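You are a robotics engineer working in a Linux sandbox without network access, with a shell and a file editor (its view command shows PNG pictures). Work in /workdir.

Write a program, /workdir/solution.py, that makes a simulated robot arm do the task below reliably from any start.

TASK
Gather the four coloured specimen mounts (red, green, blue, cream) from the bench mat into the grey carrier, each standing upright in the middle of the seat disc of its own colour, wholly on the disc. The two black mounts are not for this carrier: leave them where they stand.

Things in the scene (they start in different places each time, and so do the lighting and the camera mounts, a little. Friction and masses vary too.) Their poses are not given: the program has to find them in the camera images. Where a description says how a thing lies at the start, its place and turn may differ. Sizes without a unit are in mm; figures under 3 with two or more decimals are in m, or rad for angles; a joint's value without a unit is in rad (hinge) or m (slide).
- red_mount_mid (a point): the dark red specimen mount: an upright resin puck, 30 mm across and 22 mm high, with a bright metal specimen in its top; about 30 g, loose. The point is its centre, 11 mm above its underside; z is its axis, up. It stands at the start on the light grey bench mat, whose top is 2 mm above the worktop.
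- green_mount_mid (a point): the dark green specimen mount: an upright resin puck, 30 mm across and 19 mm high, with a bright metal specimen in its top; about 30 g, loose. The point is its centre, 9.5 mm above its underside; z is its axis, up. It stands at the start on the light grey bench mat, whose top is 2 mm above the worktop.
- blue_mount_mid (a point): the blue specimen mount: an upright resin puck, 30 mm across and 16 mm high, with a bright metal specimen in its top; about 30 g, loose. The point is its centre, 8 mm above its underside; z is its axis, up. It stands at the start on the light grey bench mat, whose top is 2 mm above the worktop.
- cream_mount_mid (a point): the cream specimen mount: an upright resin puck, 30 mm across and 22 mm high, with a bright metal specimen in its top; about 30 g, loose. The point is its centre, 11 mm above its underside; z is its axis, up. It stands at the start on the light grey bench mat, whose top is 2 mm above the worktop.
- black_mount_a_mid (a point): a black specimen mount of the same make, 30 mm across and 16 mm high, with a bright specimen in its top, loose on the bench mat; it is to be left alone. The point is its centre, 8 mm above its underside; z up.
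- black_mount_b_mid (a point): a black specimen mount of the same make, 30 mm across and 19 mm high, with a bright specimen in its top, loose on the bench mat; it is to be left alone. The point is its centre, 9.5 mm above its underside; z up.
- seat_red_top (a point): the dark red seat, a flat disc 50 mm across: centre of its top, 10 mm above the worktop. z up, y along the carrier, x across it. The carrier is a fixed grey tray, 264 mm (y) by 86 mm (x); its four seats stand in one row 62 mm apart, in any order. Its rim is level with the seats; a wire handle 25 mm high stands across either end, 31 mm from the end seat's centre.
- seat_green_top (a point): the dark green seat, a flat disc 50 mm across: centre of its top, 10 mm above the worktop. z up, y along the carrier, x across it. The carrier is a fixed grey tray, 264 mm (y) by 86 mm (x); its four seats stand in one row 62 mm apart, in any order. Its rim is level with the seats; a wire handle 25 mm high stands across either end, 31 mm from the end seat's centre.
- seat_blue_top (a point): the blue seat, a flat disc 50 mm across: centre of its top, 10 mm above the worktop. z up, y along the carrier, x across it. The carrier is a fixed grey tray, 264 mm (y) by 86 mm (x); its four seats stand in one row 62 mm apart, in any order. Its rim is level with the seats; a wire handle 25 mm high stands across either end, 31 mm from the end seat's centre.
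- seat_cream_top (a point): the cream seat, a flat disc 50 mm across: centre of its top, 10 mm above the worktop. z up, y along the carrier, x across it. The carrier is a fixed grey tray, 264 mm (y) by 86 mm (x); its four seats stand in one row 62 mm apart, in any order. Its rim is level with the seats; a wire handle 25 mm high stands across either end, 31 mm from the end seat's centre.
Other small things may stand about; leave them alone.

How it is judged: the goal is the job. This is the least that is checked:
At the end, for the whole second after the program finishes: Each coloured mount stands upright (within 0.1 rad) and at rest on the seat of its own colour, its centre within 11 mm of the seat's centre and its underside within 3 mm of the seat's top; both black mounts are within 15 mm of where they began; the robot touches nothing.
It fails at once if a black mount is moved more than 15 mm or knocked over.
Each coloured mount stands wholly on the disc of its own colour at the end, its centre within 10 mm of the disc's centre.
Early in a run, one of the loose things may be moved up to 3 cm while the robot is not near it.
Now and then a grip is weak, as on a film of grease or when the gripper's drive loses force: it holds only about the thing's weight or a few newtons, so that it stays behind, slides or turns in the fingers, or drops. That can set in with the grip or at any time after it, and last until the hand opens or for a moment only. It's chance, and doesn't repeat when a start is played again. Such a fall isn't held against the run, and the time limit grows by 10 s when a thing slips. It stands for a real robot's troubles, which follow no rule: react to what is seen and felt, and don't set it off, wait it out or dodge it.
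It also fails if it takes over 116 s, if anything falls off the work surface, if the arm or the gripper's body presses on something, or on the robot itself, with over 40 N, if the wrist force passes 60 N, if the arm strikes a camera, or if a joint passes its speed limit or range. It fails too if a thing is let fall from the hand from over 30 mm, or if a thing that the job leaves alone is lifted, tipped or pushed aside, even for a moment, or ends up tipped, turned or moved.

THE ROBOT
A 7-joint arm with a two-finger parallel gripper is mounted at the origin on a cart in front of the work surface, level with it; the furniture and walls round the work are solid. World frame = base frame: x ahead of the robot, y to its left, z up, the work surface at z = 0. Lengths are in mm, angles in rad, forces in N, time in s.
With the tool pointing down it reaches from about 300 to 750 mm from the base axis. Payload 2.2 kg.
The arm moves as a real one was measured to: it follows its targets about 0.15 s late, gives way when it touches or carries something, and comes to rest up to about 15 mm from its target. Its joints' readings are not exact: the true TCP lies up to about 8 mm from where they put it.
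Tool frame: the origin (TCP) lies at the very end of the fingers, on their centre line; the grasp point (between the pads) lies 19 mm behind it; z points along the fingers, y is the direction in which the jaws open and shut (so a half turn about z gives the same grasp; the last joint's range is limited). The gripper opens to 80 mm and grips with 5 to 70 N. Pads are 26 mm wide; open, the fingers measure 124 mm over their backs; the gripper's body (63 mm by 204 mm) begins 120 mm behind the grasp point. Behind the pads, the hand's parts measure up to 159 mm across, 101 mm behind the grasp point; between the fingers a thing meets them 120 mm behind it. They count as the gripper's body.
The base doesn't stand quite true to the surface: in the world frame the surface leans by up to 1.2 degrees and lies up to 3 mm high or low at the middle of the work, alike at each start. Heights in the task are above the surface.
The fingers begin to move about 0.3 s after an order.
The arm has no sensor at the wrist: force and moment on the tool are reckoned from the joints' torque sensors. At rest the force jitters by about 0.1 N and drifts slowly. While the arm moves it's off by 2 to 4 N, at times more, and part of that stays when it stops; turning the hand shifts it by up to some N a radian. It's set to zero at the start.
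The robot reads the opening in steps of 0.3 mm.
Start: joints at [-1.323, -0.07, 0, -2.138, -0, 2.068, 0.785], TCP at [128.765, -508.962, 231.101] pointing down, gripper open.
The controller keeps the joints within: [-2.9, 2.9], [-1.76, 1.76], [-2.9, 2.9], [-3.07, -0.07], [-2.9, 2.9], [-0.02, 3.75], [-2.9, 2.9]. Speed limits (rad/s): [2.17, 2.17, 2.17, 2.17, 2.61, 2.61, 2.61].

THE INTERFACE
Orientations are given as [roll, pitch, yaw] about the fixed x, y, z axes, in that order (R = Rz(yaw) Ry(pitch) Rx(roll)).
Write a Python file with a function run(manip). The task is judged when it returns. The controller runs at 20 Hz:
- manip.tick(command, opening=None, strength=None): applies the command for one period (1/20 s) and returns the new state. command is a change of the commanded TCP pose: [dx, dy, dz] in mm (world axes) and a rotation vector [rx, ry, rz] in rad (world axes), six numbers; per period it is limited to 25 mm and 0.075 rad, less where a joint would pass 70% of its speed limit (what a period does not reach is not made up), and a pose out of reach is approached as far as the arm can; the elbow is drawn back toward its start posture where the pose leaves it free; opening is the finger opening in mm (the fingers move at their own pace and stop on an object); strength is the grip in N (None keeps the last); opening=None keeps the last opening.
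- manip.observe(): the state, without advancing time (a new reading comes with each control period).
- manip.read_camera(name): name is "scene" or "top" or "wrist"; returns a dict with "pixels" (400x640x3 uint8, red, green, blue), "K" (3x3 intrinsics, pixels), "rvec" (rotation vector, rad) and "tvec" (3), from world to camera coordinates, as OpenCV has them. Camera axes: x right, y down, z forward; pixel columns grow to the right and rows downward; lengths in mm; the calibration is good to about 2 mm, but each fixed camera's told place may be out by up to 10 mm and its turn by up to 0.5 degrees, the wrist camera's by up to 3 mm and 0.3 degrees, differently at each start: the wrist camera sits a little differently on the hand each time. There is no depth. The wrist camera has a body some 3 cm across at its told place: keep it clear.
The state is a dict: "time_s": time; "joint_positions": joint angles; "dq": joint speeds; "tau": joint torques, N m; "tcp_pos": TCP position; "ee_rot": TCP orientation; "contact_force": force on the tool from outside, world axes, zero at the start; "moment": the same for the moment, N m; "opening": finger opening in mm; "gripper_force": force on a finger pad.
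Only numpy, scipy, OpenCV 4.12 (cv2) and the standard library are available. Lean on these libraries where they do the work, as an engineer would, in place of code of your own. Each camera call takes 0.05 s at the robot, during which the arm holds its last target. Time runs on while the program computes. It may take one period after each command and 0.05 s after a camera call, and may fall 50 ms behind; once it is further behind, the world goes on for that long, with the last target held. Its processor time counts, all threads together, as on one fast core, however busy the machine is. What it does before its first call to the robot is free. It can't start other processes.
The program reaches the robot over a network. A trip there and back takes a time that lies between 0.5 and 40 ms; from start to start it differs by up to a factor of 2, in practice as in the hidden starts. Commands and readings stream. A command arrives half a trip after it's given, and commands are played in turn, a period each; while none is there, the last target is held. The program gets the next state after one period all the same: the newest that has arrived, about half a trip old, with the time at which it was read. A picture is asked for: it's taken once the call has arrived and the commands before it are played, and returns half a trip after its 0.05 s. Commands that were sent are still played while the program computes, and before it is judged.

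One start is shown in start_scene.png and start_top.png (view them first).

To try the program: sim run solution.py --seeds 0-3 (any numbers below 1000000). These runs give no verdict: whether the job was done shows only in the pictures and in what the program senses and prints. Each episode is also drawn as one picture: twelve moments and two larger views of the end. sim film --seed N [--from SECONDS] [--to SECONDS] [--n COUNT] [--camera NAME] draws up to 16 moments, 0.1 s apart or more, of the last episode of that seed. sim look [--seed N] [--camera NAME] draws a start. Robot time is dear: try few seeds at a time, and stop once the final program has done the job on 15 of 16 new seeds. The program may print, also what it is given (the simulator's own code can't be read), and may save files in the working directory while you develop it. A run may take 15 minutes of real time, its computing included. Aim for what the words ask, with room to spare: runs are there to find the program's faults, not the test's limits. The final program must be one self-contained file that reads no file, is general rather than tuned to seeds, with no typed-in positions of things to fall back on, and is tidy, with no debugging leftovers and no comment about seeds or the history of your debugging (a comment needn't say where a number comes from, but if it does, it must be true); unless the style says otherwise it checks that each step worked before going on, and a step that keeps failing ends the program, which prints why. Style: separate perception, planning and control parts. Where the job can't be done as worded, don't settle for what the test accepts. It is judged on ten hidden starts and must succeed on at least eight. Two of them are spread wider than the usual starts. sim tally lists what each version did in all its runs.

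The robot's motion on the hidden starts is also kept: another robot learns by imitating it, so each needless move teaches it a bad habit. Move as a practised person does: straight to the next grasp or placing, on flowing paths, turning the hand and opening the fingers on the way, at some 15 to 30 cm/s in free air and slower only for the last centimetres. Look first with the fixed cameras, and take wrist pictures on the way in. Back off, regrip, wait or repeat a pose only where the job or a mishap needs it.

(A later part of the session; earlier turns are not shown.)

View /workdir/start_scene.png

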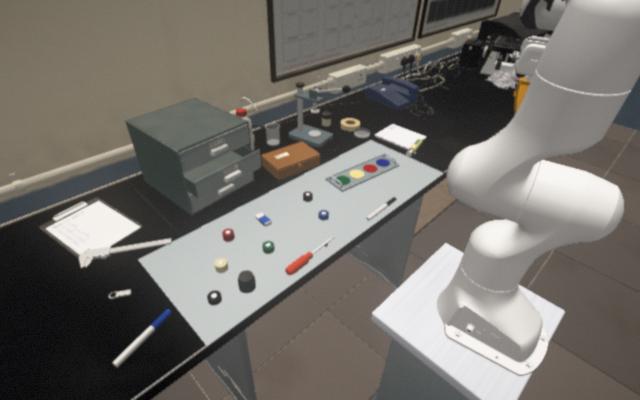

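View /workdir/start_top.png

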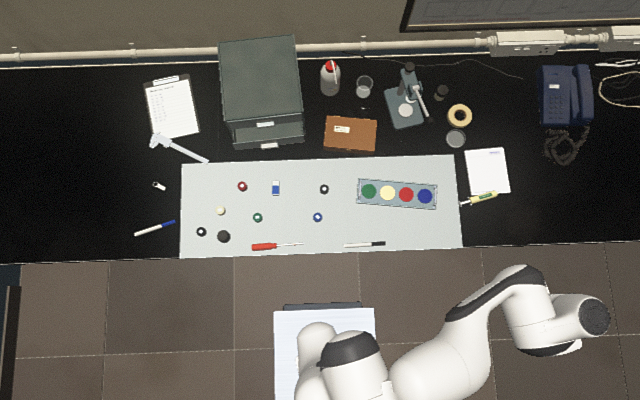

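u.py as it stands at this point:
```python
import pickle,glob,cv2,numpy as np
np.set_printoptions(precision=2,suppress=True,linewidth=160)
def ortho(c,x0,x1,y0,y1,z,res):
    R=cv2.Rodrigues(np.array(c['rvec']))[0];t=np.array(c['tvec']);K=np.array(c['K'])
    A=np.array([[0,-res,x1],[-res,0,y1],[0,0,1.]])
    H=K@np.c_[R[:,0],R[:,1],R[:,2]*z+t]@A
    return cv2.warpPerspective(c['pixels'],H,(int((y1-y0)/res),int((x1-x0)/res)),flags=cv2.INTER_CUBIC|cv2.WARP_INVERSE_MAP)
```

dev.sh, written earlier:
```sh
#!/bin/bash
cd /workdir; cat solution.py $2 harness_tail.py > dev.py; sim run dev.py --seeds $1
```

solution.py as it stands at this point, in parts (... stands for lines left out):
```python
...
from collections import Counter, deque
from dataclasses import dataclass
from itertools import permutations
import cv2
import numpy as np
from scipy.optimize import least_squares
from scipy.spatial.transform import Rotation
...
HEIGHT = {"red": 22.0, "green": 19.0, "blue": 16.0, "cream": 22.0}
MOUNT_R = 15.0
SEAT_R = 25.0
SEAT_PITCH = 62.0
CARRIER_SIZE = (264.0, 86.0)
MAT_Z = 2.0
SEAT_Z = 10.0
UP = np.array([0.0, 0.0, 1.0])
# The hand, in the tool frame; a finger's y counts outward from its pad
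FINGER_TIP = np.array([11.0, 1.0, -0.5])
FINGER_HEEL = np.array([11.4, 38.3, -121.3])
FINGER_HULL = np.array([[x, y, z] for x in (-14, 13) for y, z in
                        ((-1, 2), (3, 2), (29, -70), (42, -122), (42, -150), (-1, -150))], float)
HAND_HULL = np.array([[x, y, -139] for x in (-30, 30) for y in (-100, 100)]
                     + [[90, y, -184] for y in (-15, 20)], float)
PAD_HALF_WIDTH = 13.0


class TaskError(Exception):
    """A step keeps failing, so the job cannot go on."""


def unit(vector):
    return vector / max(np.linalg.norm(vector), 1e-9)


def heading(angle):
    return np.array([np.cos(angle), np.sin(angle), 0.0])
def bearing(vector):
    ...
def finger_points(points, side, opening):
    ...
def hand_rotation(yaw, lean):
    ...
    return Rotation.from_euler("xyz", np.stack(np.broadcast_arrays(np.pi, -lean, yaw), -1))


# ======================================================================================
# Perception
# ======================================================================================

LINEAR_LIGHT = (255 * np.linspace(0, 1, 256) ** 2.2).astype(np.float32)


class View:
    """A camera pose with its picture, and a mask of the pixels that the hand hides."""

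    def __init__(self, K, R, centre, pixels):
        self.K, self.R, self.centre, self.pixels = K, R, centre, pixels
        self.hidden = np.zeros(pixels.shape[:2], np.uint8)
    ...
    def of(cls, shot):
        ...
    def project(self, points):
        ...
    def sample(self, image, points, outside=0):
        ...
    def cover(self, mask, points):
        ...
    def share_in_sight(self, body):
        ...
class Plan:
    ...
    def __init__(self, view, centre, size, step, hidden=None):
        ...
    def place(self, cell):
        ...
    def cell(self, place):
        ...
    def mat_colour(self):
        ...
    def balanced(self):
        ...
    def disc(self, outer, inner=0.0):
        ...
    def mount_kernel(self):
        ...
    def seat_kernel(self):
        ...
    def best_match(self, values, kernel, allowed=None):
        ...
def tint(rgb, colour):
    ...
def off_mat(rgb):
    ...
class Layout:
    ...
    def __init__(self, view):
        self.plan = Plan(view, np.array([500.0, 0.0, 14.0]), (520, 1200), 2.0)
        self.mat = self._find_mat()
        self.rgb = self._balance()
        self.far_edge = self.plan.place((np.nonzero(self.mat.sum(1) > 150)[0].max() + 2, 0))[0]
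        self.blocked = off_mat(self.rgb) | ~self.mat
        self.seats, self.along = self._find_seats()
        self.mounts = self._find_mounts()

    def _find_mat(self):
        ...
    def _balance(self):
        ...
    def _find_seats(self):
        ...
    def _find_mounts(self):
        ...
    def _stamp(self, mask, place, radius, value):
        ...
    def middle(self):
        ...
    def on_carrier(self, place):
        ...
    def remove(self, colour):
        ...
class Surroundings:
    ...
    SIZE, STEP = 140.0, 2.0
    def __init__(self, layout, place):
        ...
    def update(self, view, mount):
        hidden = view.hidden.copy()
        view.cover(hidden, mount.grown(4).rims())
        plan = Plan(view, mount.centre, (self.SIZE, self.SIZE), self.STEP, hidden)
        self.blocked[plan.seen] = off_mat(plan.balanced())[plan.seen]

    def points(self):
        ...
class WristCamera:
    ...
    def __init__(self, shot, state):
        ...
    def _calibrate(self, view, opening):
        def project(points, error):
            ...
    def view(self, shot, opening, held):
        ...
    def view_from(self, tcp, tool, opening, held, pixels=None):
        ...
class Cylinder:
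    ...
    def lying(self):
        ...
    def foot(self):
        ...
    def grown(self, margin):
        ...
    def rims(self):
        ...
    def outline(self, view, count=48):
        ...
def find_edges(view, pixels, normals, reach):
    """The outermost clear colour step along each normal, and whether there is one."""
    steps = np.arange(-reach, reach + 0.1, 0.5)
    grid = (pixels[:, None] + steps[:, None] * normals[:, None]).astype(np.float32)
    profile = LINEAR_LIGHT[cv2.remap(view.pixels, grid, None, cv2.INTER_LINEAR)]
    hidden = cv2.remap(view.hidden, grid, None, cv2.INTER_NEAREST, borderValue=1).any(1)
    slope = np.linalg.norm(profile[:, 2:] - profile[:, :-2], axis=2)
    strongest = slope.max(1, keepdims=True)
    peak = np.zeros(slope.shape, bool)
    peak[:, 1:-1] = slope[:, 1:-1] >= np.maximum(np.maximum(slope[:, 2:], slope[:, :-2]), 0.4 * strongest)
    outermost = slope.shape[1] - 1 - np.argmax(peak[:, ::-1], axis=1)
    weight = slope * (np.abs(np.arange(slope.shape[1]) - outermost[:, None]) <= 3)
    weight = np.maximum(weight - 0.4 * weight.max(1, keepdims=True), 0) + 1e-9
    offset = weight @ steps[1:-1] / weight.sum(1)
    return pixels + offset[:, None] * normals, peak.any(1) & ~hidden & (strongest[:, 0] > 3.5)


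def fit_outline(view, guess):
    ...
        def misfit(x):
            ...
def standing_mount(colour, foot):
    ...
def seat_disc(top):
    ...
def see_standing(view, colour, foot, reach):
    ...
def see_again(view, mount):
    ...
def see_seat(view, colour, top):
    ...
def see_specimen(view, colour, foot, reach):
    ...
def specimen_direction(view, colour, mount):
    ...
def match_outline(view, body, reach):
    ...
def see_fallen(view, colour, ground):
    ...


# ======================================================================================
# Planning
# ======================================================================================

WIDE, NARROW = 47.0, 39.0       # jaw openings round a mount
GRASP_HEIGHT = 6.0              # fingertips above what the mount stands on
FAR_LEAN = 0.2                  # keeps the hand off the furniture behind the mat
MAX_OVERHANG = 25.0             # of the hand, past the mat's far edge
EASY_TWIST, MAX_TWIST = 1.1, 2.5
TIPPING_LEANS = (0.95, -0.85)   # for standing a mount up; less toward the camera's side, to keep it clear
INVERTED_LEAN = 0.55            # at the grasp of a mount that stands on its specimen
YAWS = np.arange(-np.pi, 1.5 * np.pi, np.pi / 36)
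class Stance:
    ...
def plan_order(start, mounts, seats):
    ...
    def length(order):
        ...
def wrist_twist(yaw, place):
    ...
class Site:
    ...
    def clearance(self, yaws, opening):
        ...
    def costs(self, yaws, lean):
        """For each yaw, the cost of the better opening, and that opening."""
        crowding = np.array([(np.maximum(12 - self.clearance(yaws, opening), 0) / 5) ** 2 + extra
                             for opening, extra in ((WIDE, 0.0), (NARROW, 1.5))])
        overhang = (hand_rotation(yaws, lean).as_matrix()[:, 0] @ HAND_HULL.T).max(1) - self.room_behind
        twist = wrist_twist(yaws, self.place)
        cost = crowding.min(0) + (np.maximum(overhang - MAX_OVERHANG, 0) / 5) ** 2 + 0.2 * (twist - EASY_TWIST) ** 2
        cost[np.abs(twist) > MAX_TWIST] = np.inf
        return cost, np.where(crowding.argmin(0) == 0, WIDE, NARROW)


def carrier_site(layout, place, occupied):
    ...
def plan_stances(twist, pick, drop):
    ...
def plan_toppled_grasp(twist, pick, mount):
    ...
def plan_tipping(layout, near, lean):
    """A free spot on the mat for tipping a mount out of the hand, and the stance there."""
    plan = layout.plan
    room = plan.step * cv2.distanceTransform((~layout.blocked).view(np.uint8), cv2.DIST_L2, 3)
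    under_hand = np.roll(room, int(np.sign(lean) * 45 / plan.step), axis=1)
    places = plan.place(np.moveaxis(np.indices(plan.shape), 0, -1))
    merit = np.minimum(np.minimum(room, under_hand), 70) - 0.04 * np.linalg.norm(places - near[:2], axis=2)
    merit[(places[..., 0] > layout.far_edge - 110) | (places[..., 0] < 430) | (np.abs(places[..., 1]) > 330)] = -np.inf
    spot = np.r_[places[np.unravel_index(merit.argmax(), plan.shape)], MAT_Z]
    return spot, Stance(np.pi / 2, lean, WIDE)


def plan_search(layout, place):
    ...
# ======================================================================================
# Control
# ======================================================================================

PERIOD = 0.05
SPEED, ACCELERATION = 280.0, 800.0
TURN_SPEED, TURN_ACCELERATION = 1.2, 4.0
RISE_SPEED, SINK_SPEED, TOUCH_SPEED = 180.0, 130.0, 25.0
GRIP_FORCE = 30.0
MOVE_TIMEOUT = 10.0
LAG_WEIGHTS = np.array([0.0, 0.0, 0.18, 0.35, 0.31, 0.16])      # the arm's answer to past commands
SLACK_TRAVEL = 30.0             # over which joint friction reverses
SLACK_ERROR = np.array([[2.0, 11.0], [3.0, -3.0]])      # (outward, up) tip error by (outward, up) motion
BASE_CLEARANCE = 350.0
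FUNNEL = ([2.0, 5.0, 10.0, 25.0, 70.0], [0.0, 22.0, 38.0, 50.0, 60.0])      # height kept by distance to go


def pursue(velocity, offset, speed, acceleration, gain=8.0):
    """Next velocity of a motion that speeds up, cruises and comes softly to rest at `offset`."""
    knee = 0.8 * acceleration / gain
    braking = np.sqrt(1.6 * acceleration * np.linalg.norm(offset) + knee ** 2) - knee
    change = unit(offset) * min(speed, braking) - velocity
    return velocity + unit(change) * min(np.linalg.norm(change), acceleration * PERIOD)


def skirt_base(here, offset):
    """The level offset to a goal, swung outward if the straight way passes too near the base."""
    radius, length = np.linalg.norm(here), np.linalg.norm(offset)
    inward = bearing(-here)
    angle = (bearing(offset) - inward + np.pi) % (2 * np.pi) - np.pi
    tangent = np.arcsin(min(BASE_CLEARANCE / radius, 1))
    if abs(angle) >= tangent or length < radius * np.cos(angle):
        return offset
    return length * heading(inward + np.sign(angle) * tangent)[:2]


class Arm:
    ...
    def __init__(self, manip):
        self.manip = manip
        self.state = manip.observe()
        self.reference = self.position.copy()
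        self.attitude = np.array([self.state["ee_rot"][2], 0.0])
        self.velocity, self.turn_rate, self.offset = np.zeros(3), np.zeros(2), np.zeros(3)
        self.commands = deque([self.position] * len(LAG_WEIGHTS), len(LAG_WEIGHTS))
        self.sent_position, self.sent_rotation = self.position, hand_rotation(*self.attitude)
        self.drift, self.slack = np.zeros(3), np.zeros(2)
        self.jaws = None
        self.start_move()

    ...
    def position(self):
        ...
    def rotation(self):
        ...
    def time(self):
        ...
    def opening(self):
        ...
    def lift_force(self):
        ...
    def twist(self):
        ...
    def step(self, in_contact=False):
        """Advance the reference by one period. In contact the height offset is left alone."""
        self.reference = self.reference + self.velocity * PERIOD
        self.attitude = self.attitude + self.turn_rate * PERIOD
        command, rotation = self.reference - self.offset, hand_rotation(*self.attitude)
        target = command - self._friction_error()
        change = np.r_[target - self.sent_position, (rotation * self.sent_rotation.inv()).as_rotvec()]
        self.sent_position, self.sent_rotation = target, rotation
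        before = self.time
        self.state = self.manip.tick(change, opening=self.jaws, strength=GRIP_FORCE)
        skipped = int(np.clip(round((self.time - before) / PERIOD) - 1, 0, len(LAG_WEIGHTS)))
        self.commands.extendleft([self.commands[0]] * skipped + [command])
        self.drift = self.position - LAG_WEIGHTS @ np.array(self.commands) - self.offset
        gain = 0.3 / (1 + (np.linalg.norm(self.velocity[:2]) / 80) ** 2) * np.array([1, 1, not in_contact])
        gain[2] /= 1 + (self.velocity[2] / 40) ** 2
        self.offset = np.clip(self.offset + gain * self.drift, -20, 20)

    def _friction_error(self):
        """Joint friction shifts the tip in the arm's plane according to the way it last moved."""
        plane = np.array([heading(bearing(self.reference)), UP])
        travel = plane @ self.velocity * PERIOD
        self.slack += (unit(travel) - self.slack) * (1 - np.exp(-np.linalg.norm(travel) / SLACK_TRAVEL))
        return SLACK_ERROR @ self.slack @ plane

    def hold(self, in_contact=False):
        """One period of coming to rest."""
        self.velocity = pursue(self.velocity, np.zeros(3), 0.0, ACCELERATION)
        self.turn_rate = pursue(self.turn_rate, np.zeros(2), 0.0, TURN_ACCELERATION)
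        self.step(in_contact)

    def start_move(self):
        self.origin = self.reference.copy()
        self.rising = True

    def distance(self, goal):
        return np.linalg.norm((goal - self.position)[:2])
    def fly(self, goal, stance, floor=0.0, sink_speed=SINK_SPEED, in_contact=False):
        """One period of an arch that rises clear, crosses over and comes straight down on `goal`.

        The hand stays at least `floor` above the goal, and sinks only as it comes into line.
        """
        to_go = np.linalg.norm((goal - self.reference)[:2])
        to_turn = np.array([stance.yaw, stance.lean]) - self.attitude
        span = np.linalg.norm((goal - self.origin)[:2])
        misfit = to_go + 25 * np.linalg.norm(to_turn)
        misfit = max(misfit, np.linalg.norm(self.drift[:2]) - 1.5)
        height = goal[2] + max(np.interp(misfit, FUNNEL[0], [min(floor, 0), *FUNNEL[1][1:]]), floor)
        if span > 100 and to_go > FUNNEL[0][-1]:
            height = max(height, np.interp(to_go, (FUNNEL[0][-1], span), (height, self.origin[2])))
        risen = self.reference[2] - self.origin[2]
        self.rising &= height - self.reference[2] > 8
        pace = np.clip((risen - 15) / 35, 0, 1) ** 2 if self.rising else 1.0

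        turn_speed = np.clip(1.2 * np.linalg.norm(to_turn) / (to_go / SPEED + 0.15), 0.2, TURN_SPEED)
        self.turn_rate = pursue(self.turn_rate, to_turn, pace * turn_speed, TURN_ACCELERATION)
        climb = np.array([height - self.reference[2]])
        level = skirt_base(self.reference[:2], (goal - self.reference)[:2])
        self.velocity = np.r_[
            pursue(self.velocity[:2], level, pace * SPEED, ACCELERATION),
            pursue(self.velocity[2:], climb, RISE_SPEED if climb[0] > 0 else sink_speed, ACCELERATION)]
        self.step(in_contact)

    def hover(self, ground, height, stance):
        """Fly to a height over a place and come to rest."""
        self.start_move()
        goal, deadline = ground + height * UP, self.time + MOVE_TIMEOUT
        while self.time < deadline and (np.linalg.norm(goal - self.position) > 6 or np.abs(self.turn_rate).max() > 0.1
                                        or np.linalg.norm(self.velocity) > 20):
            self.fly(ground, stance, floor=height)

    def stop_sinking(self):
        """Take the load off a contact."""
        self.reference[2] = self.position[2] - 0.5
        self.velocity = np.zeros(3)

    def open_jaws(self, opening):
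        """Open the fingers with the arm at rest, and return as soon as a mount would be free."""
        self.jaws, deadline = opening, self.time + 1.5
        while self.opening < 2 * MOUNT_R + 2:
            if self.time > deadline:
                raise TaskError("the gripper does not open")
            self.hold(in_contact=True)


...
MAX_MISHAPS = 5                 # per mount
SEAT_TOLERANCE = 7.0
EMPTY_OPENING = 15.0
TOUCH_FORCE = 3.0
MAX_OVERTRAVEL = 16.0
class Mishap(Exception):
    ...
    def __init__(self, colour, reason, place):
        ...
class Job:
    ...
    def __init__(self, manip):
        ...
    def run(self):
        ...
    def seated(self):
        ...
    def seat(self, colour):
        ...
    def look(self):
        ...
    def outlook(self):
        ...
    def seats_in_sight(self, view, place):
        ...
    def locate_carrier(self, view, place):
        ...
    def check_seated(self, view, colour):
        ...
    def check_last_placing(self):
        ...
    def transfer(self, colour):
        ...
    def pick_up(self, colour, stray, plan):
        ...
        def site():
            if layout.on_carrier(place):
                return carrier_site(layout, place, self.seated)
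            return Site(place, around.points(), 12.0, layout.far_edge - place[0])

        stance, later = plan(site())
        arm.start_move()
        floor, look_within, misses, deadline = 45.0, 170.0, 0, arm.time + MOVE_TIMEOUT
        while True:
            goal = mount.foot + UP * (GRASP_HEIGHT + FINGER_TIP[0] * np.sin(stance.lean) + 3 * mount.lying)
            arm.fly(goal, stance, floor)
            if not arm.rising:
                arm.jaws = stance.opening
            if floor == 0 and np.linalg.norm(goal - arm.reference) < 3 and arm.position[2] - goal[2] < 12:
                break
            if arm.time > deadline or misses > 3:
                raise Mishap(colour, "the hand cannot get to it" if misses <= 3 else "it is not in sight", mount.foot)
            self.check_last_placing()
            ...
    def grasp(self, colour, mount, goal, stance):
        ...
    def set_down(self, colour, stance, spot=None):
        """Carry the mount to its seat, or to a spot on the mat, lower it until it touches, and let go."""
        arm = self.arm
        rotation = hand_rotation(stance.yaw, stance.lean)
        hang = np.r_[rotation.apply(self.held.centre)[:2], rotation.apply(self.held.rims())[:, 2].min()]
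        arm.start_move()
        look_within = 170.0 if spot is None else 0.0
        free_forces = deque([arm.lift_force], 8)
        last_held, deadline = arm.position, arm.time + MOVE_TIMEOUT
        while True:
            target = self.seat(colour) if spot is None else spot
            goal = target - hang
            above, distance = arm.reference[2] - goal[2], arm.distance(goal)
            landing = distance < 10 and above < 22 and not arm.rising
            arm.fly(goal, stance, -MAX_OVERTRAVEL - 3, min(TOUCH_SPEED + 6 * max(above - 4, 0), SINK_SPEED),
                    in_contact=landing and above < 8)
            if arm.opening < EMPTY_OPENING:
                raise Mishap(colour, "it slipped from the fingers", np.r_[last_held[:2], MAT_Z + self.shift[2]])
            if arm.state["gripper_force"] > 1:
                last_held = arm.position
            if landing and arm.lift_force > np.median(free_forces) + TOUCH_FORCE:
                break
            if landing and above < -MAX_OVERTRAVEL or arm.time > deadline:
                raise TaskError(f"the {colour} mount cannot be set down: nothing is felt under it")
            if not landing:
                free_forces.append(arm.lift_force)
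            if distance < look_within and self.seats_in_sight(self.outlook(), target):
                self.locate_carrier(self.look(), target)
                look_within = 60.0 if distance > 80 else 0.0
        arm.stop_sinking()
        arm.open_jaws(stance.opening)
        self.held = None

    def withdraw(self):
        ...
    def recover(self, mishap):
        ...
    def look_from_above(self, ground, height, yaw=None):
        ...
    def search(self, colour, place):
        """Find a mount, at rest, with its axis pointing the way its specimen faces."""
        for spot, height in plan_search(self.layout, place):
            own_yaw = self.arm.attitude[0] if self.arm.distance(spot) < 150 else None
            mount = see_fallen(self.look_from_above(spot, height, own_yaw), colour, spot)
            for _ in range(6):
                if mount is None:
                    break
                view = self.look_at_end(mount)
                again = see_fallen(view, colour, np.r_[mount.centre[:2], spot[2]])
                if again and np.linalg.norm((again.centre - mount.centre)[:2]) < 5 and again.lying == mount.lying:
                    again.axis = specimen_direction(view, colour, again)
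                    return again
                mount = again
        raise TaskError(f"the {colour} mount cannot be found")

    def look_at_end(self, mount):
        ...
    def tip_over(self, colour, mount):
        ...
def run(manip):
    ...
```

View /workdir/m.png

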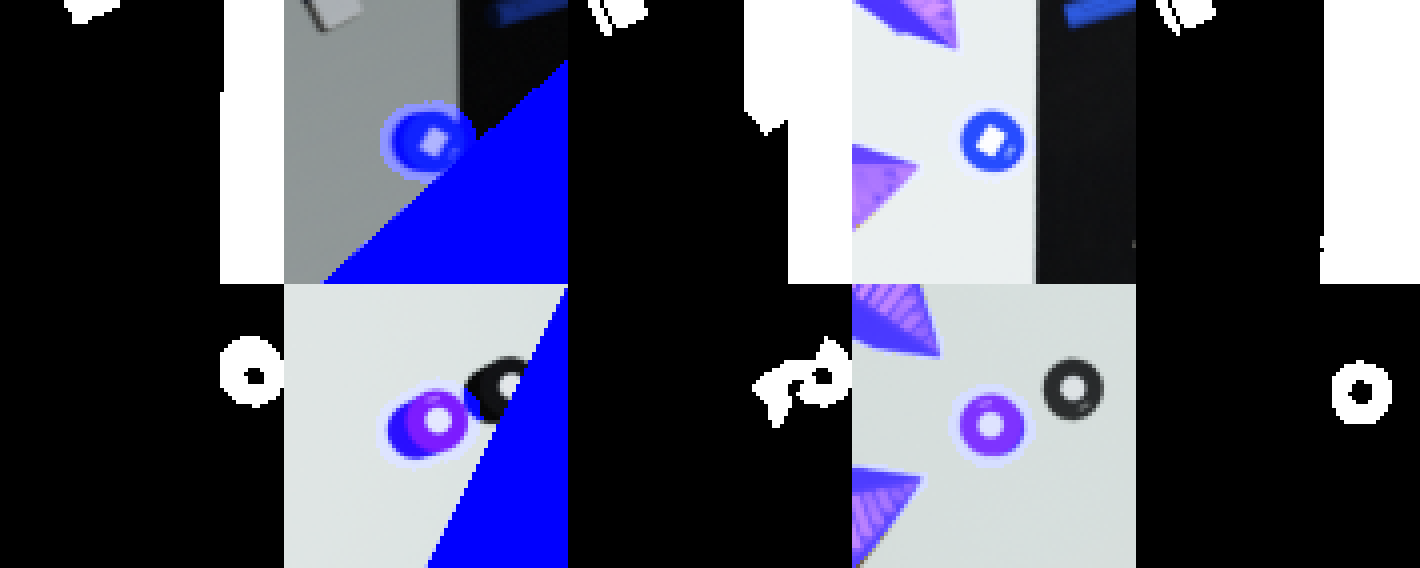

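```bash
cd /workdir; cat > ed.py <<'E'
s=open('solution.py').read()
def rep(a,b):
    global s
    assert s.count(a)==1,(s.count(a),a)
    s=s.replace(a,b)
def between(a,b,new):
    global s
    i=s.index(a);j=s.index(b,i) if b else len(s)
    s=s[:i]+new+s[j:]
def save(): open('solution.py','w').write(s)
E
python3 - <<'E'
from ed import *
rep("off_mat(self.rgb) | ~self.mat","off_mat(self.rgb)")
rep("(~layout.blocked).view(np.uint8)","(layout.mat & ~layout.blocked).view(np.uint8)")
rep('''        self.blocked[plan.seen] = off_mat(plan.balanced())[plan.seen]
''','''        rgb = plan.balanced()
        dark = ((rgb.max(2) < 0.6) | ~plan.seen).view(np.uint8)
        worktop = cv2.morphologyEx(dark, cv2.MORPH_OPEN, np.ones((31, 31), np.uint8))      # wider than any thing
        self.blocked[plan.seen] = (off_mat(rgb) & (cv2.dilate(worktop, None) == 0))[plan.seen]
''')
rep("offset = weight @ steps[1:-1] / weight.sum(1)","offset = weight @ steps[1:-1] / weight.sum(1) + EDGE_BIAS")
rep("** 2.2).astype(np.float32)\n","** 2.2).astype(np.float32)\nEDGE_BIAS = 0.15                # pixels by which an outline reads too small\n")
rep("np.array([[2.0, 11.0], [3.0, -3.0]])      # (outward, up) tip error by (outward, up) motion\n","np.array([[1.0, 8.0], [3.0, -2.0]])       # (outward, up) tip error by (outward, up) motion\nSWING_TIME = 0.03               # outward tip error per upward speed\n")
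rep("return SLACK_ERROR @ self.slack @ plane","return (SLACK_ERROR @ self.slack + [SWING_TIME * self.velocity[2], 0]) @ plane")
rep("180.0, 130.0, 25.0","180.0, 120.0, 25.0")
rep("TOUCH_SPEED + 6 * max(above - 4, 0)","TOUCH_SPEED + 5 * max(above - 5, 0)")
rep("(risen - 15) / 35","(risen - 19) / 33")
rep("GRASP_HEIGHT = 6.0 ","GRASP_HEIGHT = 6.0 ")
between("    def hold(self, in_contact","    def start_move",'''    def hold(self):
        """One period at rest against something, without leaning on it any harder."""
        self.velocity, self.turn_rate, offset = np.zeros(3), np.zeros(2), self.offset
        self.step()
        self.offset = offset

''')
rep("self.hold(in_contact=True)","self.hold()")
rep("        self.velocity = np.zeros(3)\n\n    def open_jaws","\n    def open_jaws")
rep('''            mount = see_fallen(self.look_from_above(spot, height, own_yaw), colour, spot)
''','''            view = self.look_from_above(spot, height, own_yaw)
            mount = see_standing(view, colour, spot, 60)
            if mount and mount.support > 0.75 and see_specimen(view, colour, mount.foot, 4) is not None:
                return mount
            mount = see_fallen(view, colour, spot)
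''')
save()
E
cat trace.py > drop.py; cat >> drop.py <<'E'
# development only: lay the first mount down toppled, low above the mat
_tr=Job.transfer; _n=[0]
def tr(s,c):
    _n[0]+=1
    if _n[0] in (1,4):
        rng=np.random.default_rng(int(s.layout.mounts[c][0]))
        s.pick_up(c,s.strays.pop(c,None),lambda site:(plan_toppled_grasp(s.arm.twist,site,standing_mount(c,site.place)),None))
        spot,st=plan_tipping(s.layout,s.layout.mounts[c],-.85)
        s.set_down(c,st,spot+s.shift)
        raise Mishap(c,'INDUCED',spot+s.shift)
    _tr(s,c)
Job.transfer=tr
E
./dev.sh 6,7,8 drop.py | sed 's/np.float64//g; s/array//g'
```

```text
seed 6: ran (58.93 s, 3.98 s of it while the program computed)
  peaks (forces smoothed over 0.04 s; joint_speed as a share of its limit): {'wrist_N': 2.37, 'joint_speed': 0.71}
  printed:
        shift 1.38 0 [-3.6  -6.24  4.93]
        see_standing 1.79 ('green', 169, '[417.55 -80.91   0.35] ax s1.00')
        see_standing 2.80 ('green', 14, '[418.4  -77.42   1.64] ax s0.79')
    green mount: the fingers get no hold on it; looking for it
        see_standing 14.06 ('green', 60, '[417.19 -88.74   4.13] ax s0.65')
        see_fallen 14.06 None
        see_standing 24.10 ('green', 57, None)
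        see_fallen 24.10 None
        see_standing 34.10 ('green', 67, None)
        see_fallen 34.10 [417.67 -89.09   8.15] ax s0.81
        see_fallen 44.14 None
        see_standing 46.83 ('green', 37, None)
        see_fallen 46.83 None
        see_standing 56.86 ('green', 140, None)
        see_fallen 56.86 None
    Stopped: the green mount cannot be found
    log 79314
seed 7: ran (112.42 s, 0.16 s of it while the program computed)
  peaks (forces smoothed over 0.04 s; joint_speed as a share of its limit): {'wrist_N': 2.22, 'joint_speed': 0.7}
  printed:
        shift 1.04 0 [-8.09 -7.28 -0.17]
        see_standing 3.25 ('green', 168, '[485.67 331.16   3.7 ] ax s1.00')
    green mount: the hand cannot get to it; looking for it
        see_standing 20.22 ('green', 93, '[486.5  326.84   4.26] ax s1.00')
        see_specimen 20.22 ('green', ([-0.,  0.,  0.]))
        plan_stances 20.22 (0.09 0.0 47) (-0.87 0.0 47) clear 3 50
        see_again 20.32 [486.51 326.82   4.31] ax s1.00
        plan_stances 20.32 (-0.26 0.0 47) (-1.13 0.0 47) clear 8 50
    green mount: the hand cannot get to it; looking for it
        see_standing 40.23 ('green', 76, '[486.35 327.     3.56] ax s1.00')
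        see_specimen 40.23 ('green', ([ 0.  , -0.13,  0.  ]))
        plan_stances 40.23 (0.09 0.0 47) (-0.87 0.0 47) clear 3 50
        see_again 40.35 [486.34 327.     3.56] ax s1.00
        plan_stances 40.35 (-0.26 0.0 47) (-1.13 0.0 47) clear 8 50
    green mount: the hand cannot get to it; looking for it
        see_standing 60.26 ('green', 74, '[486.35 327.07   3.59] ax s1.00')
        see_specimen 60.26 ('green', ([-0.07, -0.41,  0.  ]))
        see_again 60.37 [486.35 327.08   3.57] ax s1.00
    green mount: the hand cannot get to it; looking for it
        see_standing 80.28 ('green', 71, '[486.3  327.41   3.05] ax s1.00')
        see_specimen 80.28 ('green', ([-0.07, -0.41,  0.  ]))
        plan_stances 80.28 (0.09 0.0 47) (-0.87 0.0 47) clear 3 50
        see_again 80.39 [486.3  327.41   3.02] ax s1.00
        plan_stances 80.39 (-0.35 0.0 47) (-1.13 0.0 47) clear 8 50
    green mount: the hand cannot get to it; looking for it
        see_standing 100.30 ('green', 71, '[486.35 327.2    3.48] ax s1.00')
        see_specimen 100.30 ('green', ([-0.07, -0.41,  0.  ]))
        plan_stances 100.30 (0.09 0.0 47) (-0.87 0.0 47) clear 3 50
        see_again 100.42 [486.35 327.21   3.44] ax s1.00
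        plan_stances 100.42 (-0.35 0.0 47) (-1.13 0.0 47) clear 8 50
    Stopped: green mount: the hand cannot get to it, after 5 tries to put it right
    log 85798
seed 8: ran (112.51 s, 0.17 s of it while the program computed)
  peaks (forces smoothed over 0.04 s; joint_speed as a share of its limit): {'wrist_N': 2.23, 'joint_speed': 0.7}
  printed:
        shift 1.30 0 [-8.88 -3.61  8.37]
        see_standing 3.32 ('cream', 158, '[435.65 352.4    2.17] ax s0.98')
    cream mount: the hand cannot get to it; looking for it
        see_standing 20.23 ('cream', 82, '[436.45 347.35   5.66] ax s1.00')
        see_specimen 20.23 ('cream', ([-0.09, -0.37,  0.  ]))
        plan_stances 20.23 (0.44 0.0 47) (-0.79 0.0 47) clear 4 50
        see_again 20.35 [436.45 347.36   5.69] ax s1.00
    cream mount: the hand cannot get to it; looking for it
        see_standing 40.27 ('cream', 82, '[436.64 346.98   5.74] ax s1.00')
        see_specimen 40.27 ('cream', ([ 0.07, -0.41,  0.  ]))
        plan_stances 40.27 (0.44 0.0 47) (-0.79 0.0 47) clear 4 50
        see_again 40.38 [436.63 347.     5.62] ax s1.00
    cream mount: the hand cannot get to it; looking for it
        see_standing 60.30 ('cream', 82, '[436.68 346.88   6.11] ax s1.00')
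        see_specimen 60.30 ('cream', ([ 0.07, -0.41,  0.  ]))
        see_again 60.42 [436.66 346.92   5.85] ax s1.00
    cream mount: the hand cannot get to it; looking for it
        see_standing 80.33 ('cream', 78, '[436.66 350.     6.68] ax s0.98')
        see_specimen 80.33 ('cream', ([-0.19, -0.5 ,  0.  ]))
        plan_stances 80.33 (0.61 0.0 47) (-0.70 0.0 47) clear 4 50
        see_again 80.45 [436.65 349.97   6.81] ax s1.00
    cream mount: the hand cannot get to it; looking for it
        see_standing 100.37 ('cream', 82, '[436.73 349.78   7.48] ax s0.98')
        see_specimen 100.37 ('cream', ([-0. , -0.5,  0. ]))
        plan_stances 100.37 (0.61 0.0 47) (-0.70 0.0 47) clear 4 50
        see_again 100.48 [436.75 349.75   7.58] ax s0.98
        plan_stances 100.48 (0.09 0.0 47) (-1.05 0.0 47) clear 9 50
    Stopped: cream mount: the hand cannot get to it, after 5 tries to put it right
    log 99399
seed 6 drawn, picture: /workdir/pics/film_18_6.png
seed 7 drawn, picture: /workdir/pics/film_18_7.png
seed 8 drawn, picture: /workdir/pics/film_18_8.png
3 run
```

```bash
cd /workdir; cat > showq.py <<'E'
import sys
from u import *
from scipy.spatial.transform import Rotation as Ro
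L,P=pickle.load(open(f'data/r_{sys.argv[1]}.pkl','rb'))
a,b,n=map(float,sys.argv[2:5]);c=L[0][2]['tcp_pos'].copy();R=Ro.from_euler('xyz',[np.pi,0,-1.323])
for i,(d,o,s) in enumerate(L):
    c=c+d[:3];R=Ro.from_rotvec(d[3:])*R
    if a<=s['time_s']<=b and i%n==0: print('%.2f'%s['time_s'],c.round(),s['tcp_pos'].round(),R.as_euler('xyz')[1:],s['ee_rot'],s['joint_positions'],s['dq'].round(1),s['contact_force'].round())
E
python3 showq.py 85798 0 5 4; python3 showq.py 79314 0.5 4.5 4
```

```text
0.24 [ 130. -507.  231.] [ 129. -508.  231.] [-0.   -1.31] [ 3.14  0.   -1.32] [-1.32 -0.07  0.   -2.14  0.    2.07  0.79] [-0. -0. -0.  0.  0.  0. -0.] [0. 0. 0.]
0.44 [ 143. -483.  230.] [ 131. -506.  229.] [-0.04 -1.2 ] [ 3.14  0.   -1.31] [-1.32 -0.07  0.01 -2.14  0.    2.07  0.78] [ 0.  -0.1  0.1 -0.1 -0.  -0.  -0.2] [-1. -2.  0.]
0.64 [ 169. -437.  224.] [ 149. -479.  224.] [-0.07 -1.08] [ 3.14  0.01 -1.21] [-1.3  -0.13  0.03 -2.22  0.    2.09  0.72] [ 0.2 -0.5  0.2 -0.6  0.   0.2 -0.2] [-1. -1. -0.]
0.84 [ 195. -388.  215.] [ 178. -429.  220.] [-0.11 -0.95] [ 3.14 -0.02 -1.08] [-1.24 -0.26  0.06 -2.37  0.01  2.14  0.67] [ 0.3 -0.7  0.2 -0.8  0.1  0.3 -0.2] [0. 1. 1.]
1.04 [ 221. -338.  205.] [ 202. -377.  210.] [-0.15 -0.83] [ 3.14 -0.05 -0.95] [-1.17 -0.39  0.09 -2.54  0.05  2.2   0.62] [ 0.4 -0.6  0.1 -0.8  0.2  0.3 -0.2] [-0.  0.  0.]
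1.30 [ 248. -289.  195.] [ 226. -325.  199.] [-0.18 -0.71] [ 3.14 -0.1  -0.82] [-1.08 -0.53  0.11 -2.69  0.09  2.26  0.58] [ 0.3 -0.4  0.1 -0.5  0.2  0.2 -0.2] [-2. -1.  1.]
1.50 [ 275. -239.  184.] [ 252. -279.  187.] [-0.22 -0.6 ] [ 3.14 -0.12 -0.71] [-0.99 -0.61  0.14 -2.79  0.13  2.3   0.55] [ 0.6 -0.4  0.2 -0.5  0.3  0.2 -0. ] [-1.  0.  0.]
1.70 [ 302. -189.  174.] [ 279. -227.  176.] [-0.25 -0.48] [ 3.14 -0.16 -0.59] [-0.86 -0.69  0.19 -2.88  0.19  2.35  0.55] [ 0.6 -0.4  0.2 -0.4  0.3  0.2 -0. ] [-1. -1.  0.]
1.90 [ 328. -139.  162.] [ 304. -178.  166.] [-0.28 -0.37] [ 3.14 -0.2  -0.48] [-0.73 -0.75  0.24 -2.95  0.26  2.4   0.55] [ 0.7 -0.2  0.3 -0.3  0.4  0.3  0. ] [-1.  1. -0.]
2.10 [347. -85. 151.] [ 328. -127.  155.] [-0.32 -0.26] [ 3.14 -0.24 -0.36] [-0.6  -0.77  0.3  -3.01  0.33  2.47  0.55] [ 0.7 -0.   0.3 -0.2  0.4  0.4 -0. ] [-3.  1. -0.]
2.30 [365. -31. 140.] [348. -68. 144.] [-0.35 -0.15] [-3.13 -0.27 -0.25] [-0.48 -0.77  0.41 -3.04  0.48  2.54  0.53] [ 0.4 -0.   0.9 -0.1  1.1  0.3 -0.3] [-0. -0. -0.]
2.50 [381.  22. 129.] [363. -18. 137.] [-0.38 -0.04] [-3.14 -0.32 -0.15] [-0.41 -0.77  0.57 -3.05  0.66  2.6   0.48] [ 0.4  0.1  0.6 -0.   0.6  0.4 -0.1] [-2.  1.  1.]
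2.70 [398.  76. 118.] [377.  30. 130.] [-0.41  0.06] [ 3.13 -0.37 -0.04] [-0.31 -0.7   0.65 -3.05  0.74  2.72  0.47] [ 0.5  0.5  0.3  0.   0.3  0.7 -0. ] [-1.  1.  1.]
2.90 [415. 129. 107.] [392.  82. 121.] [-0.44  0.16] [ 3.13 -0.41  0.07] [-0.22 -0.58  0.71 -3.02  0.79  2.86  0.46] [ 0.3  0.8  0.3  0.3  0.2  0.7 -0.1] [-2.  1.  0.]
3.10 [434. 182.  97.] [409. 135. 111.] [-0.47  0.25] [ 3.13 -0.43  0.17] [-0.19 -0.41  0.78 -2.95  0.8   3.01  0.45] [-0.   0.9  0.4  0.4  0.   0.7 -0.1] [-3.  1. -1.]
3.37 [452. 235.  87.] [428. 203.  93.] [-0.5   0.34] [ 3.13 -0.46  0.3 ] [-0.3  -0.2   0.97 -2.85  0.69  3.17  0.49] [-1.   0.6  1.   0.3 -0.7  0.4  0.4] [-3.  1. -1.]
3.57 [470. 283.  77.] [440. 218.  85.] [-0.52  0.42] [ 3.14 -0.46  0.33] [-0.51 -0.13  1.15 -2.82  0.56  3.22  0.55] [-1.3  0.2  1.2  0.1 -0.7  0.1  0.5] [-3.  0. -0.]
3.77 [483. 319.  70.] [447. 232.  83.] [-0.54  0.48] [ 3.13 -0.47  0.36] [-0.79 -0.11  1.43 -2.79  0.43  3.24  0.65] [-1.5  0.   1.4  0.1 -0.6  0.1  0.5] [-3. -1. -1.]
3.97 [497. 346.  67.] [453. 246.  80.] [-0.55  0.51] [ 3.12 -0.48  0.38] [-1.1  -0.11  1.72 -2.77  0.31  3.25  0.74] [-1.5 -0.   1.5  0.2 -0.6  0.1  0.5] [-3.  0. -0.]
4.17 [505. 350.  65.] [462. 260.  79.] [-0.55  0.52] [ 3.13 -0.49  0.4 ] [-1.4  -0.11  2.   -2.74  0.19  3.26  0.82] [-1.5  0.   1.2  0.2 -0.6 -0.   0.4] [-4.  0. -0.]
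4.37 [505. 351.  63.] [469. 259.  78.] [-0.55  0.52] [ 3.13 -0.49  0.4 ] [-1.58 -0.11  2.15 -2.72  0.09  3.26  0.89] [-0.4 -0.   0.3  0.  -0.4  0.   0.3] [-3. -0.  0.]
4.57 [505. 351.  63.] [468. 261.  76.] [-0.55  0.52] [ 3.13 -0.48  0.4 ] [-1.62 -0.11  2.18 -2.72  0.03  3.26  0.94] [-0.1  0.   0.  -0.  -0.3  0.   0.2] [-3.  0.  1.]
4.77 [505. 351.  62.] [467. 262.  76.] [-0.55  0.52] [ 3.13 -0.48  0.4 ] [-1.63 -0.11  2.18 -2.72 -0.03  3.26  0.99] [-0.  -0.  -0.   0.  -0.2  0.   0.2] [-2.  1.  1.]
4.97 [505. 351.  62.] [466. 263.  75.] [-0.55  0.52] [ 3.14 -0.48  0.4 ] [-1.64 -0.11  2.18 -2.72 -0.07  3.26  1.02] [-0.   0.  -0.  -0.  -0.2  0.   0.2] [-2.  0.  1.]
0.63 [ 177. -443.  217.] [ 153. -483.  221.] [-0.12 -1.09] [ 3.14 -0.02 -1.21] [-1.29 -0.13  0.03 -2.24  0.    2.13  0.73] [ 0.2 -0.5  0.2 -0.7  0.   0.4 -0.2] [-2. -2.  1.]
0.83 [ 210. -398.  201.] [ 188. -436.  209.] [-0.18 -0.97] [ 3.14 -0.07 -1.09] [-1.23 -0.25  0.07 -2.41  0.02  2.23  0.69] [ 0.3 -0.7  0.2 -0.9  0.2  0.6 -0.2] [ 0. -0.  1.]
1.03 [ 242. -352.  182.] [ 218. -387.  191.] [-0.24 -0.86] [ 3.14 -0.13 -0.97] [-1.16 -0.37  0.1  -2.6   0.06  2.35  0.65] [ 0.4 -0.5  0.1 -0.9  0.2  0.6 -0.2] [-2.  1. -0.]
1.23 [ 274. -305.  162.] [ 248. -340.  170.] [-0.3  -0.75] [ 3.14 -0.19 -0.86] [-1.06 -0.46  0.12 -2.75  0.12  2.48  0.61] [ 0.5 -0.4  0.1 -0.7  0.3  0.6 -0.1] [-2. -1. -0.]
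1.49 [ 306. -258.  142.] [ 289. -279.  144.] [-0.35 -0.64] [ 3.14 -0.27 -0.71] [-0.91 -0.53  0.16 -2.91  0.2   2.65  0.58] [ 0.6 -0.1  0.1 -0.5  0.3  0.6 -0. ] [-2.  2. -1.]
1.69 [ 338. -211.  122.] [ 310. -247.  131.] [-0.41 -0.54] [ 3.14 -0.32 -0.64] [-0.8  -0.54  0.18 -2.99  0.25  2.76  0.57] [ 0.6  0.   0.2 -0.4  0.4  0.7 -0.1] [-2. -2. -1.]
1.95 [ 370. -163.  101.] [ 346. -186.  113.] [-0.45 -0.45] [-3.13 -0.39 -0.52] [-0.64 -0.51  0.29 -3.07  0.48  2.94  0.49] [ 0.3  0.2  0.5 -0.1  1.   0.5 -0.5] [-1.  1. -2.]
2.15 [ 396. -122.   81.] [ 370. -156.  104.] [-0.5  -0.36] [-3.13 -0.44 -0.45] [-0.52 -0.43  0.33 -3.07  0.67  3.08  0.39] [ 1.1  0.6 -0.2  0.   0.7  0.9 -0.3] [-2.  0. -1.]
2.35 [412. -96.  66.] [ 387. -125.   90.] [-0.53 -0.3 ] [-3.12 -0.47 -0.39] [-0.25 -0.31  0.17 -3.07  0.72  3.25  0.37] [ 1.4  0.5 -1.3 -0.   0.   0.7 -0. ] [-2.  0. -1.]
2.55 [424. -78.  54.] [ 394. -114.   77.] [-0.55 -0.27] [-3.12 -0.48 -0.36] [ 0.05 -0.23 -0.11 -3.07  0.68  3.36  0.37] [ 1.4  0.3 -1.5 -0.  -0.7  0.5  0.3] [-2. -1.  0.]
2.75 [436. -65.  40.] [404. -95.  66.] [-0.55 -0.26] [-3.12 -0.49 -0.32] [ 0.26 -0.16 -0.31 -3.07  0.53  3.44  0.49] [ 0.6  0.4 -0.5  0.  -0.7  0.3  0.7] [-3. -1. -0.]
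3.01 [441. -61.  21.] [415. -84.  50.] [-0.55 -0.26] [-3.13 -0.5  -0.31] [ 0.33 -0.05 -0.38 -3.05  0.35  3.51  0.68] [ 0.   0.4 -0.2  0.1 -0.6  0.2  0.6] [-2. -0. -0.]
3.21 [439. -59.   7.] [418. -80.  35.] [-0.55 -0.26] [-3.13 -0.5  -0.31] [ 0.33  0.04 -0.41 -3.04  0.2   3.57  0.82] [-0.   0.5 -0.   0.  -0.6  0.4  0.6] [-1. -0.  0.]
3.41 [440. -59.   1.] [416. -81.  19.] [-0.55 -0.26] [-3.14 -0.49 -0.31] [ 0.32  0.13 -0.41 -3.03  0.12  3.63  0.9 ] [-0.1  0.3  0.   0.1 -0.2  0.2  0.2] [-2. -1. -1.]
3.61 [434. -58.  13.] [417. -84.  13.] [-0.55 -0.26] [ 3.13 -0.5  -0.31] [ 0.31  0.17 -0.41 -3.02  0.1   3.66  0.92] [ 0. -0. -0. -0.  0.  0.  0.] [-2. -1. -1.]
3.81 [431. -57.  26.] [421. -86.  20.] [-0.55 -0.26] [ 3.14 -0.51 -0.32] [ 0.31  0.15 -0.41 -3.02  0.13  3.66  0.9 ] [ 0.1 -0.2  0.  -0.   0.4  0.  -0.3] [-2. -1. -2.]
4.01 [426. -57.  39.] [422. -91.  36.] [-0.55 -0.26] [ 3.13 -0.54 -0.32] [ 0.34  0.09 -0.41 -3.03  0.23  3.64  0.82] [ 0.2 -0.4  0.  -0.1  0.8 -0.2 -0.6] [-2. -0. -2.]
4.21 [423. -56.  55.] [418. -93.  51.] [-0.55 -0.26] [ 3.12 -0.54 -0.32] [ 0.43  0.   -0.44 -3.05  0.41  3.6   0.68] [ 0.7 -0.4 -0.4 -0.   1.2 -0.2 -0.9] [-1. -1. -1.]
4.41 [415. -53.  63.] [410. -93.  64.] [-0.49 -0.26] [ 3.11 -0.53 -0.32] [ 0.5  -0.08 -0.43 -3.05  0.7   3.55  0.46] [-0.  -0.4  0.4  0.1  1.5 -0.4 -1.2] [-2. -1. -1.]
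```

```bash
cd /workdir; python3 - <<'E'
from ed import *
rep("PAD_HALF_WIDTH = 13.0\n","PAD_HALF_WIDTH = 13.0\nHAND_LENGTH = 312.0             # from the flange\n\n# The arm\nFLANGE_REACH = (360.0, 770.0)   # from the base axis, with the elbow neither folded nor straight\nJOINT_SPEED_LIMITS = np.array([2.17] * 4 + [2.61] * 3)\n")
rep('''        overhang = (hand_rotation(yaws, lean).as_matrix()[:, 0] @ HAND_HULL.T).max(1) - self.room_behind
        twist = wrist_twist(yaws, self.place)
        cost = crowding.min(0) + (np.maximum(overhang - MAX_OVERHANG, 0) / 5) ** 2 + 0.2 * (twist - EASY_TWIST) ** 2
''','''        tools = hand_rotation(yaws, lean).as_matrix()
        overhang = (tools[:, 0] @ HAND_HULL.T).max(1) - self.room_behind
        reach = np.linalg.norm(self.place[:2] - HAND_LENGTH * tools[:, :2, 2], axis=1)
        twist = wrist_twist(yaws, self.place)
        cost = (crowding.min(0) + (np.maximum(overhang - MAX_OVERHANG, 0) / 5) ** 2
                + ((reach - np.clip(reach, *FLANGE_REACH)) / 8) ** 2 + 0.2 * (twist - EASY_TWIST) ** 2)
''')
rep("BASE_CLEARANCE = 350.0\n","")
rep("def skirt_base(here, offset):","def skirt_base(here, offset, clearance):")
rep("min(BASE_CLEARANCE / radius, 1)","min(clearance / radius, 1)")
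rep('''        level = skirt_base(self.reference[:2], (goal - self.reference)[:2])
''','''        lean_in = max(self.sent_rotation.apply(UP) @ heading(bearing(self.reference)), 0)
        level = skirt_base(self.reference[:2], (goal - self.reference)[:2], FLANGE_REACH[0] + HAND_LENGTH * lean_in)
''')
rep('''if self.rising else 1.0
''','''if self.rising else 1.0
        pace *= np.interp(np.abs(self.state["dq"] / JOINT_SPEED_LIMITS).max(), (0.4, 0.65), (1.0, 0.3))
''')
between("        command, rotation = self.reference","    def _friction_error",'''        command, rotation = self.reference - self.offset, hand_rotation(*self.attitude)
        target = command - self._friction_error()
        turn = (rotation * self.sent_rotation.inv()).as_rotvec() + self._lost_turn()
        before = self.time
        self.state = self.manip.tick(np.r_[target - self.sent_position, turn], opening=self.jaws, strength=GRIP_FORCE)
        self.sent_position, self.sent_rotation = target, rotation
        skipped = int(np.clip(round((self.time - before) / PERIOD) - 1, 0, len(LAG_WEIGHTS)))
        self.commands.extendleft([self.commands[0]] * skipped + [command])
        self.drift = self.position - LAG_WEIGHTS @ np.array(self.commands) - self.offset
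        gain = 0.3 / (1 + (np.linalg.norm(self.velocity[:2]) / 80) ** 2) * np.array([1, 1, not in_contact])
        gain[2] /= 1 + (self.velocity[2] / 40) ** 2
        self.offset = self.offset + np.clip(gain * self.drift, -4, 4)

    def _lost_turn(self):
        """A little of any turn that is missing beyond lag and sag, as after a limited command."""
        missing = (self.sent_rotation * self.rotation.inv()).as_rotvec()
        self.turn_lag = max(0.9 * self.turn_lag, 0.3 * np.linalg.norm(self.turn_rate))
        return unit(missing) * np.clip(0.15 * (np.linalg.norm(missing) - self.turn_lag - 0.06), 0, 0.015)

''')
rep("        self.jaws = None\n","        self.turn_lag = 0.0\n        self.jaws = None\n")
rep('''    def hover(self''','''    def is_blocked(self):
        return self.lift_force > MAX_FORCE or np.linalg.norm(self.state["contact_force"][:2]) > MAX_FORCE + 5

    def hover(self''')
rep("GRIP_FORCE = 30.0\n","GRIP_FORCE = 30.0\nMAX_FORCE = 15.0\n")
rep('''            if arm.time > deadline or misses > 3:
                raise Mishap(colour, "the hand cannot get to it" if misses <= 3 else "it is not in sight", mount.foot)
''','''            if arm.time > deadline or arm.is_blocked():
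                raise Mishap(colour, "the hand cannot get to it", mount.foot)
            if misses > 3:
                raise Mishap(colour, "it is not in sight", mount.foot)
''')
rep('''            if landing and above < -MAX_OVERTRAVEL or arm.time > deadline:
                raise TaskError(f"the {colour} mount cannot be set down: nothing is felt under it")
''','''            if distance < 15 and arm.is_blocked():
                break
            if above < -MAX_OVERTRAVEL and landing or arm.time > deadline:
                raise TaskError(f"the {colour} mount cannot be set down: nothing is felt under it")
''')
rep("MOVE_TIMEOUT = 10.0","MOVE_TIMEOUT = 9.0")
save()
E
./dev.sh 6,7 drop.py | sed 's/np.float64//g; s/array//g'
```

```text
seed 6: ran (18.55 s, 1.57 s of it while the program computed)
  peaks (forces smoothed over 0.04 s; joint_speed as a share of its limit): {'wrist_N': 3.63, 'joint_speed': 0.67}
  printed:
        shift 1.34 0 [-3.12 -7.43  5.95]
        see_standing 2.50 ('green', 18, '[417.45 -80.31   2.99] ax s0.85')
        grasp 3.76 [-1.55  0.    2.07] [ 0.33 -0.23  0.31]
        plan_tipping 3.76 (([ 430., -110.,    2.]), '(1.57 -0.8 47)')
        touch 8.36 [-128.05  -58.75  -13.97] ref -10.9 F 5.4
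    green mount: INDUCED; looking for it
        see_standing 10.46 ('green', 30, None)
        see_fallen 10.46 [ 425.51 -117.56    2.34] ax[0.07 1.   0.  ] s1.00
        see_fallen 11.94 [ 425.35 -117.85    0.42] ax[0.07 1.   0.  ] s1.00
        specimen_direction 11.94 [0.07 1.   0.  ]
        see_again 12.82 [ 425.31 -117.87    0.29] ax[0.07 1.   0.  ] s1.00
        grasp 14.08 [ 0.1  -0.   -6.44] [ 1.62 -0.24 -0.46]
        plan_tipping 14.08 (([ 430., -110.,    2.]), '(1.57 0.9 47)')
    Stopped: the green mount cannot be set down: nothing is felt under it
    log 79314
seed 7: ran (51.44 s, 0.36 s of it while the program computed)
  peaks (forces smoothed over 0.04 s; joint_speed as a share of its limit): {'wrist_N': 10.12, 'joint_speed': 0.7}
  printed:
        shift 0.97 0 [-7.86 -7.81 -0.21]
        see_standing 3.33 ('green', 160, '[486.02 331.95   2.88] ax s1.00')
        see_standing 5.04 ('green', 9, '[483.65 332.     1.44] ax s0.92')
        grasp 6.15 [-3.32  0.    2.26] [1.35 1.18 1.36]
        plan_tipping 6.15 (([484., 330.,   2.]), '(1.57 -0.8 47)')
        touch 8.60 [-16.06 558.22  -6.76] ref 2.6 F 15.2
    green mount: INDUCED; looking for it
        see_standing 11.00 ('green', 32, None)
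        see_fallen 11.00 [484.68 316.66   4.12] ax[0.02 1.   0.  ] s1.00
        see_fallen 11.82 [484.8  316.44   2.38] ax[0.02 1.   0.  ] s1.00
        specimen_direction 11.82 [0.02 1.   0.  ]
        see_again 12.07 [484.8  316.51   2.41] ax[0.02 1.   0.  ] s1.00
        grasp 13.33 [-2.91 -0.   -6.44] [ 2.09  2.92 -0.32]
        plan_tipping 13.33 (([470., 328.,   2.]), '(1.57 0.9 47)')
        touch 15.68 [-30.55 554.65 -11.67] ref -8.5 F 2.7
        see_standing 18.18 ('green', 40, '[466.06 312.91   3.86] ax s1.00')
        see_specimen 18.18 ('green', ([-0.09,  0.09,  0.  ]))
        plan_stances 18.18 (0.96 0.0 47) (-0.26 0.0 47) clear 45 50
        see_again 18.29 [466.1  312.95   3.91] ax s1.00
        grasp 19.91 [-1.61 -0.   -3.68] [ 2.92 -0.11 -0.11]
        shift 21.91 147 [-2.55 -3.92  3.22]
        shift 22.37 49 [-4.23 -6.08 -1.17]
        touch 23.32 [-0.81  0.21  2.07] ref -2.7 F 4.9
        plan_stances 23.77 (-0.17 0.2 47) (-0.61 0.2 47) clear 40 13
        see_specimen 24.23 ('green', ([ 2.19, -0.13,  0.  ]))
        see_standing 24.23 ('cream', 162, '[ 633.46 -110.15   -1.37] ax s0.94')
        see_standing 25.15 ('cream', 28, '[ 633.29 -111.63    2.53] ax s0.94')
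        plan_stances 25.15 (-0.00 0.2 47) (-0.52 0.2 47) clear 1 13
        grasp 26.41 [-3.4   0.   -3.06] [3.94 0.18 0.48]
        shift 27.26 147 [-2.07 -1.47  4.41]
        shift 27.72 44 [-5.19 -5.22 -2.78]
        touch 28.98 [2.86 0.54 0.29] ref -7.6 F 5.6
        see_specimen 29.83 ('cream', ([ 2.39, -1.74,  0.  ]))
        see_standing 30.49 ('blue', 159, '[545.76  -4.82   0.5 ] ax s1.00')
        see_standing 31.35 ('blue', 11, '[545.15  -4.86   3.19] ax s1.00')
        grasp 32.52 [-3.04 -0.   -0.27] [ 3.11 -0.92 -2.39]
        plan_tipping 32.52 (([534., -14.,   2.]), '(1.57 -0.8 47)')
    blue mount: it slipped from the fingers; looking for it
        see_standing 35.52 ('blue', 30, '[545.23  10.55   4.26] ax s1.00')
        see_specimen 35.52 ('blue', ([-0.,  0.,  0.]))
        plan_stances 35.52 (1.13 0.0 47) (1.31 0.0 47) clear 50 12
        see_again 35.62 [545.23  10.57   4.28] ax s1.00
        see_again 36.03 [545.44  10.87   4.12] ax s1.00
        grasp 37.35 [-0.92 -0.   -2.05] [ 4.15 -1.15  0.11]
        touch 39.40 [1.42 0.4  3.11] ref -3.7 F 8.2
        plan_stances 39.85 (0.70 0.0 47) (-1.57 0.0 47) clear 13 12
        see_specimen 40.30 ('blue', ([3.76, 0.  , 0.  ]))
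        see_standing 41.21 ('red', 160, '[553.66 188.17   1.85] ax s0.79')
        see_standing 41.82 ('red', 30, '[554.36 189.26   5.92] ax s1.00')
        grasp 43.13 [-1.13 -0.   -3.73] [0.96 0.6  1.27]
        shift 45.13 150 [-5.26 -5.45 -2.81]
        shift 45.64 43 [-5.1  -4.05 -4.66]
        touch 46.40 [-1.01  1.73  5.96] ref -3.1 F 8.6
        see_specimen 47.60 ('red', ([0.04, 1.94, 0.  ]))
        shift 49.37 40 [-4.81 -6.64 -1.9 ]
        see_specimen 49.37 ('red', ([-1.76,  0.62,  0.  ]))
        see_specimen 49.37 ('green', ([2.2 , 0.27, 0.  ]))
        see_specimen 49.37 ('blue', ([2.25, 2.8 , 0.  ]))
        see_specimen 49.37 ('cream', ([ 0.65, -2.65,  0.  ]))
    log 85798
seed 6 drawn, picture: /workdir/pics/film_20_6.png
seed 7 drawn, picture: /workdir/pics/film_20_7.png
2 run
```

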